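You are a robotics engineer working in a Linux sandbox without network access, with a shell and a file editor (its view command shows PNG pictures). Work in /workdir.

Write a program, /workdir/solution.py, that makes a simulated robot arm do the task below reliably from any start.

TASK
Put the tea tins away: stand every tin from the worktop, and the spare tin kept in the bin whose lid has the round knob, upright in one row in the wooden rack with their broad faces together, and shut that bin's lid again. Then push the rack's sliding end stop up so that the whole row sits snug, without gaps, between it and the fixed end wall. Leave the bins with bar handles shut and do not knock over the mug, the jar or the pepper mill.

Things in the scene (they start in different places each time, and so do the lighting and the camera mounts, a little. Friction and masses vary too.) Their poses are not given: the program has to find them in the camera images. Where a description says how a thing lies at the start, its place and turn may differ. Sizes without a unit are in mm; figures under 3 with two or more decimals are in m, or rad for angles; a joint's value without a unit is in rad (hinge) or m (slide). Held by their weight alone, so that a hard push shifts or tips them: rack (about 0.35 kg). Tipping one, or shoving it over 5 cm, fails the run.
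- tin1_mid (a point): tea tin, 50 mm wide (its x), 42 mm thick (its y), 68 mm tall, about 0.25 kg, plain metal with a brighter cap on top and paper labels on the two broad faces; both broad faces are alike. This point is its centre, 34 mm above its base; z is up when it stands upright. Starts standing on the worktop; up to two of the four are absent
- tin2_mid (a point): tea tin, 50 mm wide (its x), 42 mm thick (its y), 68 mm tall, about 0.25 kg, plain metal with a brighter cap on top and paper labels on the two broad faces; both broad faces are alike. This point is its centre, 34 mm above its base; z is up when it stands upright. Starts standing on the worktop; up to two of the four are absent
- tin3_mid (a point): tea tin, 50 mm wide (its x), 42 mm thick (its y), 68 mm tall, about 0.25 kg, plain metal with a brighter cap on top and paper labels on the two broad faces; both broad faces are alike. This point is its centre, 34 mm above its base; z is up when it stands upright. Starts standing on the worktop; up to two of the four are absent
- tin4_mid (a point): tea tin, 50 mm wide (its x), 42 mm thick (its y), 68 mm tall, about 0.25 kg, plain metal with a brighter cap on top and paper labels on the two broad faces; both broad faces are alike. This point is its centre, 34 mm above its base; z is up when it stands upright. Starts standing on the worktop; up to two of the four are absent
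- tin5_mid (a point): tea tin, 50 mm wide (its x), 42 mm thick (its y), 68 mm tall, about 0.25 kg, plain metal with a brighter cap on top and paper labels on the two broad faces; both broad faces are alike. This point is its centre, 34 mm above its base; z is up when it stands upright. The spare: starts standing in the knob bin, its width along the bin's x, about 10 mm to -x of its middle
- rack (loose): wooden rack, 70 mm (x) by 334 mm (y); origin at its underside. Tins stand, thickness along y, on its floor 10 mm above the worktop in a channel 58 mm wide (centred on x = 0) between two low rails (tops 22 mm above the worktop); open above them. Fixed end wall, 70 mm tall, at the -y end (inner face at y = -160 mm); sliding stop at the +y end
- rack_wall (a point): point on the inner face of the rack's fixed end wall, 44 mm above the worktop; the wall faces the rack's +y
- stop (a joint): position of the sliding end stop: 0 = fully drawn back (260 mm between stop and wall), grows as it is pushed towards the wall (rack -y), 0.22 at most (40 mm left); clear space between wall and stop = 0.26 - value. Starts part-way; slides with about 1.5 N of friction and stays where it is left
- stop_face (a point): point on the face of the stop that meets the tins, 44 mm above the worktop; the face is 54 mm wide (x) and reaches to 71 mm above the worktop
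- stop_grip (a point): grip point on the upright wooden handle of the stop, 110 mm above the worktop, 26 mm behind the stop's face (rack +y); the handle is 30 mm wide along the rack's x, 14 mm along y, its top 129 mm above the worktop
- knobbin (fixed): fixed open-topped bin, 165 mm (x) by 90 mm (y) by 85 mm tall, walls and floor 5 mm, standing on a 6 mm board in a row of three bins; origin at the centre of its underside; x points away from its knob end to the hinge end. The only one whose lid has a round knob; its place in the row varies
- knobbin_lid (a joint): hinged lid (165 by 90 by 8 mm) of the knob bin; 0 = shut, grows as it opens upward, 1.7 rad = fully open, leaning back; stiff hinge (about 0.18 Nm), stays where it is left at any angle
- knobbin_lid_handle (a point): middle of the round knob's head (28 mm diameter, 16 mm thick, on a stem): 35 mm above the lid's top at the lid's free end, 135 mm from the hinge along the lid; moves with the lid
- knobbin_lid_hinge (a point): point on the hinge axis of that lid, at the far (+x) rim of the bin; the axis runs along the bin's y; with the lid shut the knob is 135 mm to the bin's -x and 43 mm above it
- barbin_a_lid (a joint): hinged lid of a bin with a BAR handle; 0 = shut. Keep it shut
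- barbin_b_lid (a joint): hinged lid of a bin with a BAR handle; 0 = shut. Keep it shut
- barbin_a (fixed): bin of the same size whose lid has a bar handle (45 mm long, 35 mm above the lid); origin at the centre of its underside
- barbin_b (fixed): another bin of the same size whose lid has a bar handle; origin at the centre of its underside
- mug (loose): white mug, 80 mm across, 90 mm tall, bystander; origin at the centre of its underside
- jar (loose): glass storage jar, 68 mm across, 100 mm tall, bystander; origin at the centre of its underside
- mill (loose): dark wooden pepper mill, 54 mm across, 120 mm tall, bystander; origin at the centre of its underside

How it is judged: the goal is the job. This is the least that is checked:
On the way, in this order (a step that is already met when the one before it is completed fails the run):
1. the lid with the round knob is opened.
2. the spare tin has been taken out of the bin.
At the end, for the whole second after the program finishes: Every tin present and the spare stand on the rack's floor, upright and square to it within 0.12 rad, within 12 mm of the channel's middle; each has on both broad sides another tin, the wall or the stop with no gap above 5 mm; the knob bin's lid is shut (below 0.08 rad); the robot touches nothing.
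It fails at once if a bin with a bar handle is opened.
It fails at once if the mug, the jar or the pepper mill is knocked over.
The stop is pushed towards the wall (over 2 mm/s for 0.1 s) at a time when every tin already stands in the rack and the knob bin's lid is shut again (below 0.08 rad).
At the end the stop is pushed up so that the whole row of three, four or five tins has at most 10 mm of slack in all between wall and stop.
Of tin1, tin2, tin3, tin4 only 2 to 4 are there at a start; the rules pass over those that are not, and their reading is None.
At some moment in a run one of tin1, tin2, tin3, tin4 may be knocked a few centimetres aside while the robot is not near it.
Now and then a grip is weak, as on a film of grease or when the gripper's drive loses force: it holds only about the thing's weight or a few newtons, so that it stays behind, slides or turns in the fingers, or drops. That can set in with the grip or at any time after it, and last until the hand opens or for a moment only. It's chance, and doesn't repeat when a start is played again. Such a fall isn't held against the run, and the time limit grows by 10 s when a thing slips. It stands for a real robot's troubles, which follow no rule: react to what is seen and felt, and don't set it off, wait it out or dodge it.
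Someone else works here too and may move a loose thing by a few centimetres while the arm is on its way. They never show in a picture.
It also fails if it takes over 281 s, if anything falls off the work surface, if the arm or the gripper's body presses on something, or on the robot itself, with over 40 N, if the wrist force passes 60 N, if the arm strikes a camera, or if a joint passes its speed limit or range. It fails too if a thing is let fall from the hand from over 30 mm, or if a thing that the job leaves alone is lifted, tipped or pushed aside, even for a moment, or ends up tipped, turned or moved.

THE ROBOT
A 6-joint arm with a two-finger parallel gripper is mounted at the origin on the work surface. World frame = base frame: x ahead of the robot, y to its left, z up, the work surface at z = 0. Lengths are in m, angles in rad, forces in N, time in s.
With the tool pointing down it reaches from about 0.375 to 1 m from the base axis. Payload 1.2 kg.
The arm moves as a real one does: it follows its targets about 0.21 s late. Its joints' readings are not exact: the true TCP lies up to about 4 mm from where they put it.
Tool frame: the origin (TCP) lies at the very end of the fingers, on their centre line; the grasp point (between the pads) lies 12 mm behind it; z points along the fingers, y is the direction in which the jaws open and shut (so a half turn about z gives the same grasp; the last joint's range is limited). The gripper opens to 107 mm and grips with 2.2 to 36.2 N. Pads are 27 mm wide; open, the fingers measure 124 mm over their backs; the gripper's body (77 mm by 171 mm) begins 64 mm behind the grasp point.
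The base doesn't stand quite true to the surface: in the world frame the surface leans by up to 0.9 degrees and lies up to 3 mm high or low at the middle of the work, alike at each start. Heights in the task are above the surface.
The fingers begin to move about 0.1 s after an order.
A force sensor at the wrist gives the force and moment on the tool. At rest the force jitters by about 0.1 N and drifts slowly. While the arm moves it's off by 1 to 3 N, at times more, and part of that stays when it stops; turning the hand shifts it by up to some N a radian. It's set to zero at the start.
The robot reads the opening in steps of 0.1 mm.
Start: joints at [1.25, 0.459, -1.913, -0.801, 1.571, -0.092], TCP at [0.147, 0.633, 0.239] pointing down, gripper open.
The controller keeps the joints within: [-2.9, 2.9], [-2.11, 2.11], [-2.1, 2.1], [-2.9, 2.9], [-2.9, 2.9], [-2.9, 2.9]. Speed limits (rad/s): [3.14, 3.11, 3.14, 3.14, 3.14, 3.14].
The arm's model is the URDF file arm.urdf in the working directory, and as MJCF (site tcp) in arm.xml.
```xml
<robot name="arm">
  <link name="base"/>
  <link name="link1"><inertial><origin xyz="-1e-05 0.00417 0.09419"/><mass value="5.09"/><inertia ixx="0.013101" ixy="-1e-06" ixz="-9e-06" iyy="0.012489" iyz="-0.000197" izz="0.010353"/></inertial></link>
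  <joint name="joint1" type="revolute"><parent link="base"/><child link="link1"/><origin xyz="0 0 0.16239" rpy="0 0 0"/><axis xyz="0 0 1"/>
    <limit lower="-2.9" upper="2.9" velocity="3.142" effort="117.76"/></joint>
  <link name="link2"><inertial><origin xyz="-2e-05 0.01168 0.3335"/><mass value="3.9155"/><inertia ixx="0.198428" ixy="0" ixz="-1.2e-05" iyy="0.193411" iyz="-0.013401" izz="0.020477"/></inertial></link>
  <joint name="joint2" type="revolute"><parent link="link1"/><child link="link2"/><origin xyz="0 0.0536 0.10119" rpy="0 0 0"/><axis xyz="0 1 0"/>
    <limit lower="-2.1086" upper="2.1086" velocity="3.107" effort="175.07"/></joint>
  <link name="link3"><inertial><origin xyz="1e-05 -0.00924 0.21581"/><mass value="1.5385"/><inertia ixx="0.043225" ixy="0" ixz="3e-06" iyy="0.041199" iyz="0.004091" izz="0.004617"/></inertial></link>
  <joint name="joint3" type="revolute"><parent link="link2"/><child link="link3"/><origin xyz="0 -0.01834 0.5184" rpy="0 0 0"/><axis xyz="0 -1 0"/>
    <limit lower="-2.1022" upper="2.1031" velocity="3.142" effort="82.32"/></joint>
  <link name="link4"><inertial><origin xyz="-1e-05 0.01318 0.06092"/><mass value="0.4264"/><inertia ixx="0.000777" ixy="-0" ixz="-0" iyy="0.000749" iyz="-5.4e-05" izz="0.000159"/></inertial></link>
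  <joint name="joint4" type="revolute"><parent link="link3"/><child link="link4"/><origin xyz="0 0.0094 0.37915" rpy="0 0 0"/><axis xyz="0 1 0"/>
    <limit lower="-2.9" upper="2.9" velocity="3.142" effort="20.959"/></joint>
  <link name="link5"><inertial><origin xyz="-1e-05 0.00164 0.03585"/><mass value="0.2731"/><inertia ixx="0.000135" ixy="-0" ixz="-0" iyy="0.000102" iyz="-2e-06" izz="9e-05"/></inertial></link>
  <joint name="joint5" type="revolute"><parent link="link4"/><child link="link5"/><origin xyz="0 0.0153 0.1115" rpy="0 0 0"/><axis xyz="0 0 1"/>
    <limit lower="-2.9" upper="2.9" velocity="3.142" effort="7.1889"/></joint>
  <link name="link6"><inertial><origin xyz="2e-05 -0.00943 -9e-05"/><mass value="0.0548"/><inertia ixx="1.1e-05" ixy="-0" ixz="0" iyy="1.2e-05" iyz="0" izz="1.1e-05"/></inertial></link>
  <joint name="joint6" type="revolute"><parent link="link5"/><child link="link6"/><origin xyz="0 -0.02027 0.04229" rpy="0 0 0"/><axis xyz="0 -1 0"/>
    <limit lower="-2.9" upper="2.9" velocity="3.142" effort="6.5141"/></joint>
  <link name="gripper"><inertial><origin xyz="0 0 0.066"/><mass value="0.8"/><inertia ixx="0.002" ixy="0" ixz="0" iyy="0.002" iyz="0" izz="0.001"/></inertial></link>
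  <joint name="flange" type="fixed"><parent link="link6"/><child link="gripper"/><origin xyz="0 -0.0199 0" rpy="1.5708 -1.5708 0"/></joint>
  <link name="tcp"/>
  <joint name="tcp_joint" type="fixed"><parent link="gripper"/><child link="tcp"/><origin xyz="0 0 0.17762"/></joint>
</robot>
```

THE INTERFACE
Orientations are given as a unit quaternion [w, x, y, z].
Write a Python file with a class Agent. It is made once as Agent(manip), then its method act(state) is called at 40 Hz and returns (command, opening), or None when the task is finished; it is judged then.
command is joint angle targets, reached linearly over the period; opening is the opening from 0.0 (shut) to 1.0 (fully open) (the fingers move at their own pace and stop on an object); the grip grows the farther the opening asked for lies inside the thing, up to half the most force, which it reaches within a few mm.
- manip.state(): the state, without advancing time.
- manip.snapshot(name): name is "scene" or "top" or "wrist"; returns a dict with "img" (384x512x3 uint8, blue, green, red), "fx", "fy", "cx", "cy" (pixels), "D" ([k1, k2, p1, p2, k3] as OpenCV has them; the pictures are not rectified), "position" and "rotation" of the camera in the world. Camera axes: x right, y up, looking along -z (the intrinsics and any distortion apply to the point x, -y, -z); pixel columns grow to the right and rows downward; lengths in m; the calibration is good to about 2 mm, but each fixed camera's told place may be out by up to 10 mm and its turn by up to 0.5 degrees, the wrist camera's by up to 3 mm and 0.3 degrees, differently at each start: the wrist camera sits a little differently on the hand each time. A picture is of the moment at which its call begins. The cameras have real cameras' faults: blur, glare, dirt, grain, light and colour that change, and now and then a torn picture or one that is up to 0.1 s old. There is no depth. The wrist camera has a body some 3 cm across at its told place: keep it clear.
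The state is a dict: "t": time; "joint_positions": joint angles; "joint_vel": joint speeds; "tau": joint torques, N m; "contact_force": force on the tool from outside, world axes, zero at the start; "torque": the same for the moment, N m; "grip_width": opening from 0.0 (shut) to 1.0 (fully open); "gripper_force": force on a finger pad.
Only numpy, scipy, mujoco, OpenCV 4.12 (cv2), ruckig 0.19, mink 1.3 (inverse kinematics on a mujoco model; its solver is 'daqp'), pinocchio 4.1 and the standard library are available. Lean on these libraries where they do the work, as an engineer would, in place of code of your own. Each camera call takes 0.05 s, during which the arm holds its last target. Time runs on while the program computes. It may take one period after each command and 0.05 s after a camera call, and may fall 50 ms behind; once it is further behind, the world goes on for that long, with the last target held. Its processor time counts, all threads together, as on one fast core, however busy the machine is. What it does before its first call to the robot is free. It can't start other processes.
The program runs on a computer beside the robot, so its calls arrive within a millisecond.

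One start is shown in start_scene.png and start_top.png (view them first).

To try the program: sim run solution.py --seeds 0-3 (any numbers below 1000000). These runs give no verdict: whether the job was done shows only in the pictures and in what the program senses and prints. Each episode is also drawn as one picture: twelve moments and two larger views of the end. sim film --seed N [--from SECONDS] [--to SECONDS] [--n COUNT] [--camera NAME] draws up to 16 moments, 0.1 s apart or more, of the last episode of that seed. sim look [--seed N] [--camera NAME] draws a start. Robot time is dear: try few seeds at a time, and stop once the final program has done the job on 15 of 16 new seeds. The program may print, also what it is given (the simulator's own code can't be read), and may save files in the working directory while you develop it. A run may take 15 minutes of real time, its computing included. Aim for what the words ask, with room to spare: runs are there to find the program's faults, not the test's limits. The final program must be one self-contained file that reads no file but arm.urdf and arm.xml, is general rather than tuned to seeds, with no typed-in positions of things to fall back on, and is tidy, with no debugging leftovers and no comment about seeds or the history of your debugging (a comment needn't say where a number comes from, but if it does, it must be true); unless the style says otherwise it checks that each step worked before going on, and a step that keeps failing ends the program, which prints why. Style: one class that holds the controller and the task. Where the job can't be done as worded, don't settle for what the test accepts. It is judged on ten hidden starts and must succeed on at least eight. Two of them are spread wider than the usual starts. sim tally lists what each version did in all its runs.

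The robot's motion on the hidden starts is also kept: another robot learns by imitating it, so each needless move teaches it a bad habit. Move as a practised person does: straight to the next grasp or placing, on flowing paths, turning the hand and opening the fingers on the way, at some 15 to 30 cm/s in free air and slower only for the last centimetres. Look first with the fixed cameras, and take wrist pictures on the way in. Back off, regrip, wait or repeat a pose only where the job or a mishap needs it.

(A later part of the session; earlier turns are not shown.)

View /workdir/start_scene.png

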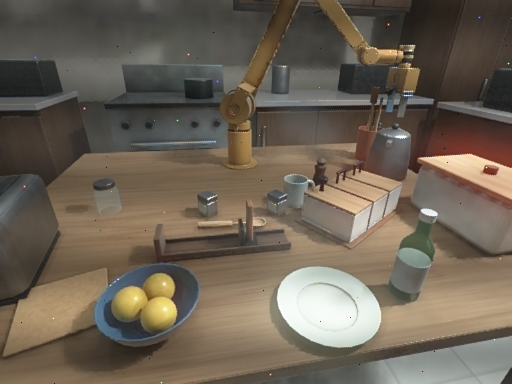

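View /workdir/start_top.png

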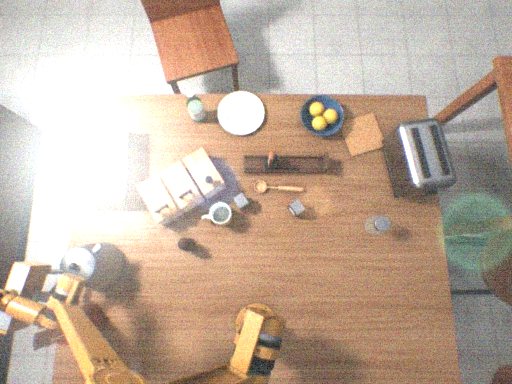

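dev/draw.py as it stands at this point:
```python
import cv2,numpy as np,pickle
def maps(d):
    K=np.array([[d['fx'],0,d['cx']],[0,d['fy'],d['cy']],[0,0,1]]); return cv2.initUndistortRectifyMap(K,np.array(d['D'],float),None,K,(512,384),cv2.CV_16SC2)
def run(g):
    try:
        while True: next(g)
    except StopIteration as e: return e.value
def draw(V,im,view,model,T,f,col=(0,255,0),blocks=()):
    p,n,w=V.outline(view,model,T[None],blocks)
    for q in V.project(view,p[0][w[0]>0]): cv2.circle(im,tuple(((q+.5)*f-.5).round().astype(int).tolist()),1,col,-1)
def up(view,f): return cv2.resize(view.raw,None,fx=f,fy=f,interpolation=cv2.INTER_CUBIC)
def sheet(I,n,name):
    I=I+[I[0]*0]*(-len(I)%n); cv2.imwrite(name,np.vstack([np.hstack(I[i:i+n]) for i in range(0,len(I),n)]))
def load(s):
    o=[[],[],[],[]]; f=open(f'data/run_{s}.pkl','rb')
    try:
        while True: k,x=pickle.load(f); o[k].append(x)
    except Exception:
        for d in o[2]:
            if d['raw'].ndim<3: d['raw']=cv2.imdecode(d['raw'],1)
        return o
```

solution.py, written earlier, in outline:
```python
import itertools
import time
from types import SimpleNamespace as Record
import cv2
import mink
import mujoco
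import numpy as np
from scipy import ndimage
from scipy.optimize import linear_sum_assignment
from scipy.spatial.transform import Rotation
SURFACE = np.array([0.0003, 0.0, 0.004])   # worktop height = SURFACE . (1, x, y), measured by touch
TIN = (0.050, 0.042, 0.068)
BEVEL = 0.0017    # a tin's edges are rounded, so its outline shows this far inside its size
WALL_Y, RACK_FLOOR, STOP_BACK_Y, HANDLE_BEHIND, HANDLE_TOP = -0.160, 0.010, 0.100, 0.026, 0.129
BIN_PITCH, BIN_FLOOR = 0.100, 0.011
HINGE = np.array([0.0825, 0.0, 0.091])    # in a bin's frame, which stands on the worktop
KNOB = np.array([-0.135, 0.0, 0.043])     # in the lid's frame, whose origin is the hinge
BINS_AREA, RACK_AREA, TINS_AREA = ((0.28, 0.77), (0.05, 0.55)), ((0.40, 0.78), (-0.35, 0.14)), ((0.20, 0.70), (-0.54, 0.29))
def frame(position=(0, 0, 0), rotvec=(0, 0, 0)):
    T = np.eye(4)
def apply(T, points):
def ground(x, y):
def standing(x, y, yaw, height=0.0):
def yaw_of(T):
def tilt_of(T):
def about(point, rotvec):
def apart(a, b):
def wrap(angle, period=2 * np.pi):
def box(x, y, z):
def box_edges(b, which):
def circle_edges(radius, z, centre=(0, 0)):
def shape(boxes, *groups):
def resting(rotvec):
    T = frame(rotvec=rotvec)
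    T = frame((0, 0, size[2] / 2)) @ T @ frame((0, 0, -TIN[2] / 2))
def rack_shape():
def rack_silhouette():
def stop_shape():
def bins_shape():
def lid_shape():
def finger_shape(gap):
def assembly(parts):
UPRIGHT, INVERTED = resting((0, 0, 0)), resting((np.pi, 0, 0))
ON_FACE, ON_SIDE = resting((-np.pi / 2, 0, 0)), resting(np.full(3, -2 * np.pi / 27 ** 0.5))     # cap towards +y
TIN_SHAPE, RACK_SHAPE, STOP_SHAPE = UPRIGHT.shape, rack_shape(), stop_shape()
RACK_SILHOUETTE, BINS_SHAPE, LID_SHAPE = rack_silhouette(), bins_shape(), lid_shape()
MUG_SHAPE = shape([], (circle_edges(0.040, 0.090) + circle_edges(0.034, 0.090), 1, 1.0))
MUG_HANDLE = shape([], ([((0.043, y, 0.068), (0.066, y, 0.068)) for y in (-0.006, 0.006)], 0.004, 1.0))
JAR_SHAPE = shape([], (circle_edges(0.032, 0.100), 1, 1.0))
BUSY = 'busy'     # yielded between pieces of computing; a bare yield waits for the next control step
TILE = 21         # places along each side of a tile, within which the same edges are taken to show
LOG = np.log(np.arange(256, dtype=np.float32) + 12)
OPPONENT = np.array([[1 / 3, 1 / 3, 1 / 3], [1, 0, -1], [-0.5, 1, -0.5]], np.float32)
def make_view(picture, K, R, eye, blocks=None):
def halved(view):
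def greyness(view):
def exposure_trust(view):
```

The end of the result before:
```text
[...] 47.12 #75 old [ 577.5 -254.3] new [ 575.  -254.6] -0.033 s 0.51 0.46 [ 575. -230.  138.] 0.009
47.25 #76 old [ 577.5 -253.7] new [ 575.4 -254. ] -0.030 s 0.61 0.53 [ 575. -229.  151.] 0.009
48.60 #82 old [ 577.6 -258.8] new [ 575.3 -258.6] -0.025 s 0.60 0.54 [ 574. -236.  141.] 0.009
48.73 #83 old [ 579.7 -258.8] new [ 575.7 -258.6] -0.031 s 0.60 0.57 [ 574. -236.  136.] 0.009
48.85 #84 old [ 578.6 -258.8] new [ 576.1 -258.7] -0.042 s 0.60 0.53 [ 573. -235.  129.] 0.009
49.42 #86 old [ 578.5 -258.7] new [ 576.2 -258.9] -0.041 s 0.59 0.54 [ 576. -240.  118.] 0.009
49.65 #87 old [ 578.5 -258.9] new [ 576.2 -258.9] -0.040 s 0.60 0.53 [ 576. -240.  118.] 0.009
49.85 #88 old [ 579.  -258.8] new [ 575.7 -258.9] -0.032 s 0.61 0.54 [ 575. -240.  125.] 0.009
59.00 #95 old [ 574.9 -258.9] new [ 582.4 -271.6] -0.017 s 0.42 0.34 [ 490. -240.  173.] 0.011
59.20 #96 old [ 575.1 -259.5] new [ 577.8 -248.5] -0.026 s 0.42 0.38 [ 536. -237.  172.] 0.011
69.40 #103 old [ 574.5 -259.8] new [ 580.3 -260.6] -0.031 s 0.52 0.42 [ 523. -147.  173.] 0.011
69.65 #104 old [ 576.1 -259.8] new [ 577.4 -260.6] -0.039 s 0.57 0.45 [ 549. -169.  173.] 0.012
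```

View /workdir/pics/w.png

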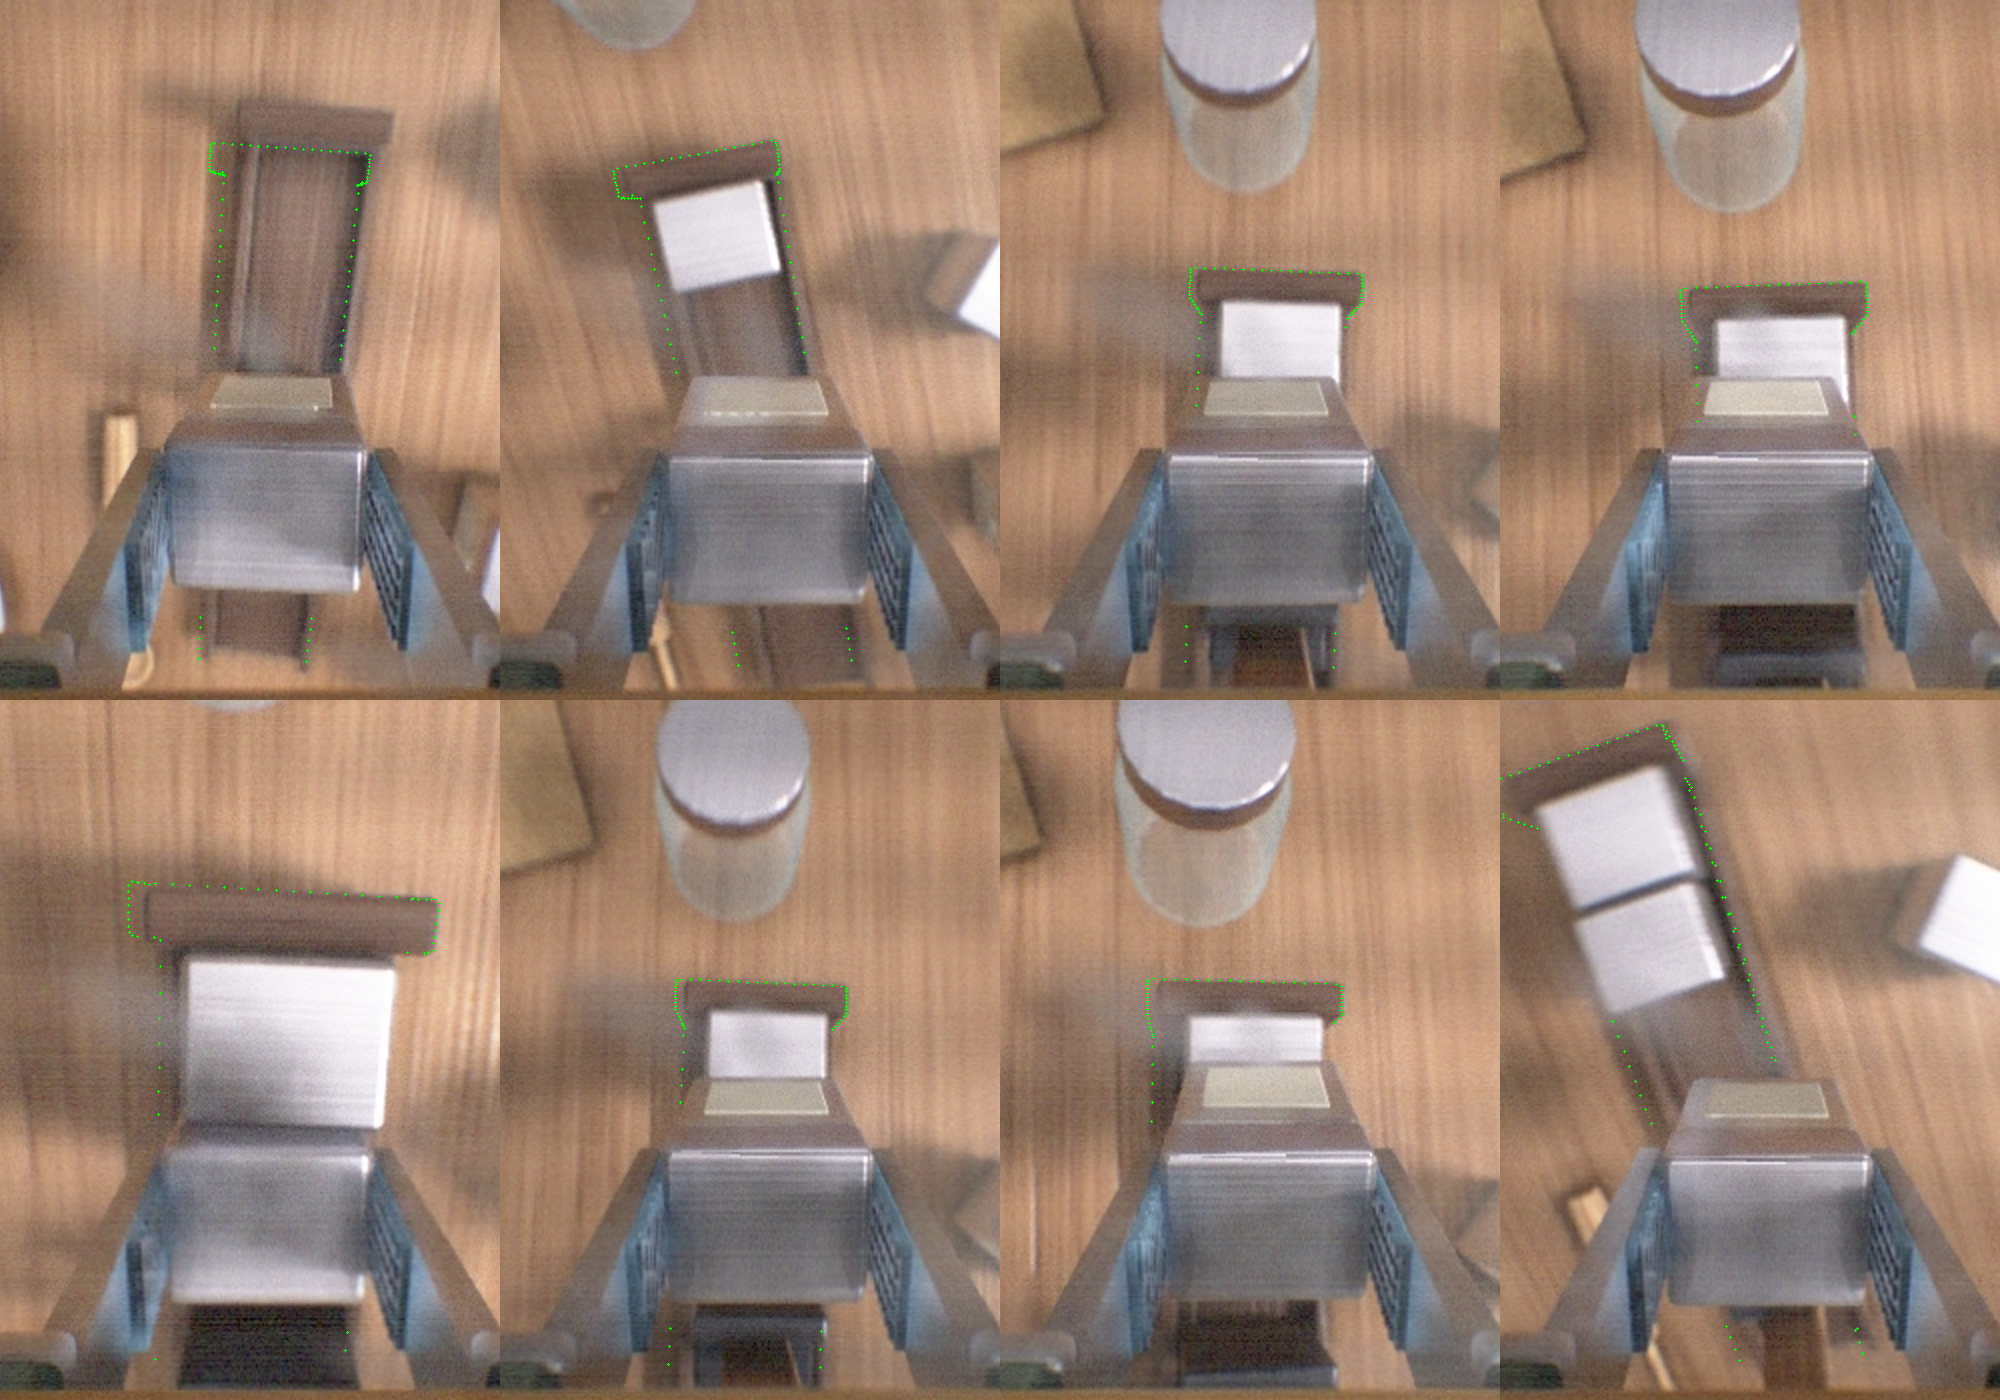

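```bash
cd /workdir; export OPENBLAS_NUM_THREADS=1; cat > /tmp/c.py <<'E'
import sys; sys.path.insert(0,'.');sys.path.insert(0,'dev')
from solution import *; from draw import *
I=[]
for s,i in ((906,15),(906,27),(900,24),(900,39),(901,16),(901,29)):
    L,N,Vs,E=load(s); d=Vs[i]; v=make_view(d['raw'],d['K'],d['R'],d['eye'])
    c=cv2.GaussianBlur(v.colour,(0,0),.8)[20:260,170:370]; m=np.median(c,(0,1)); c=c-m
    g=lambda x:cv2.cvtColor(np.clip(128+x,0,255).astype('u1'),8)
    I.append(np.vstack([d['raw'][20:260,170:370],g(c[...,0]*150),g(c[...,1]*500),g(c[...,2]*1200)]))
cv2.imwrite('pics/w.png',cv2.resize(np.hstack(I),None,fx=1.7,fy=1.7,interpolation=2))
E
python /tmp/c.py
```

View /workdir/pics/w.png

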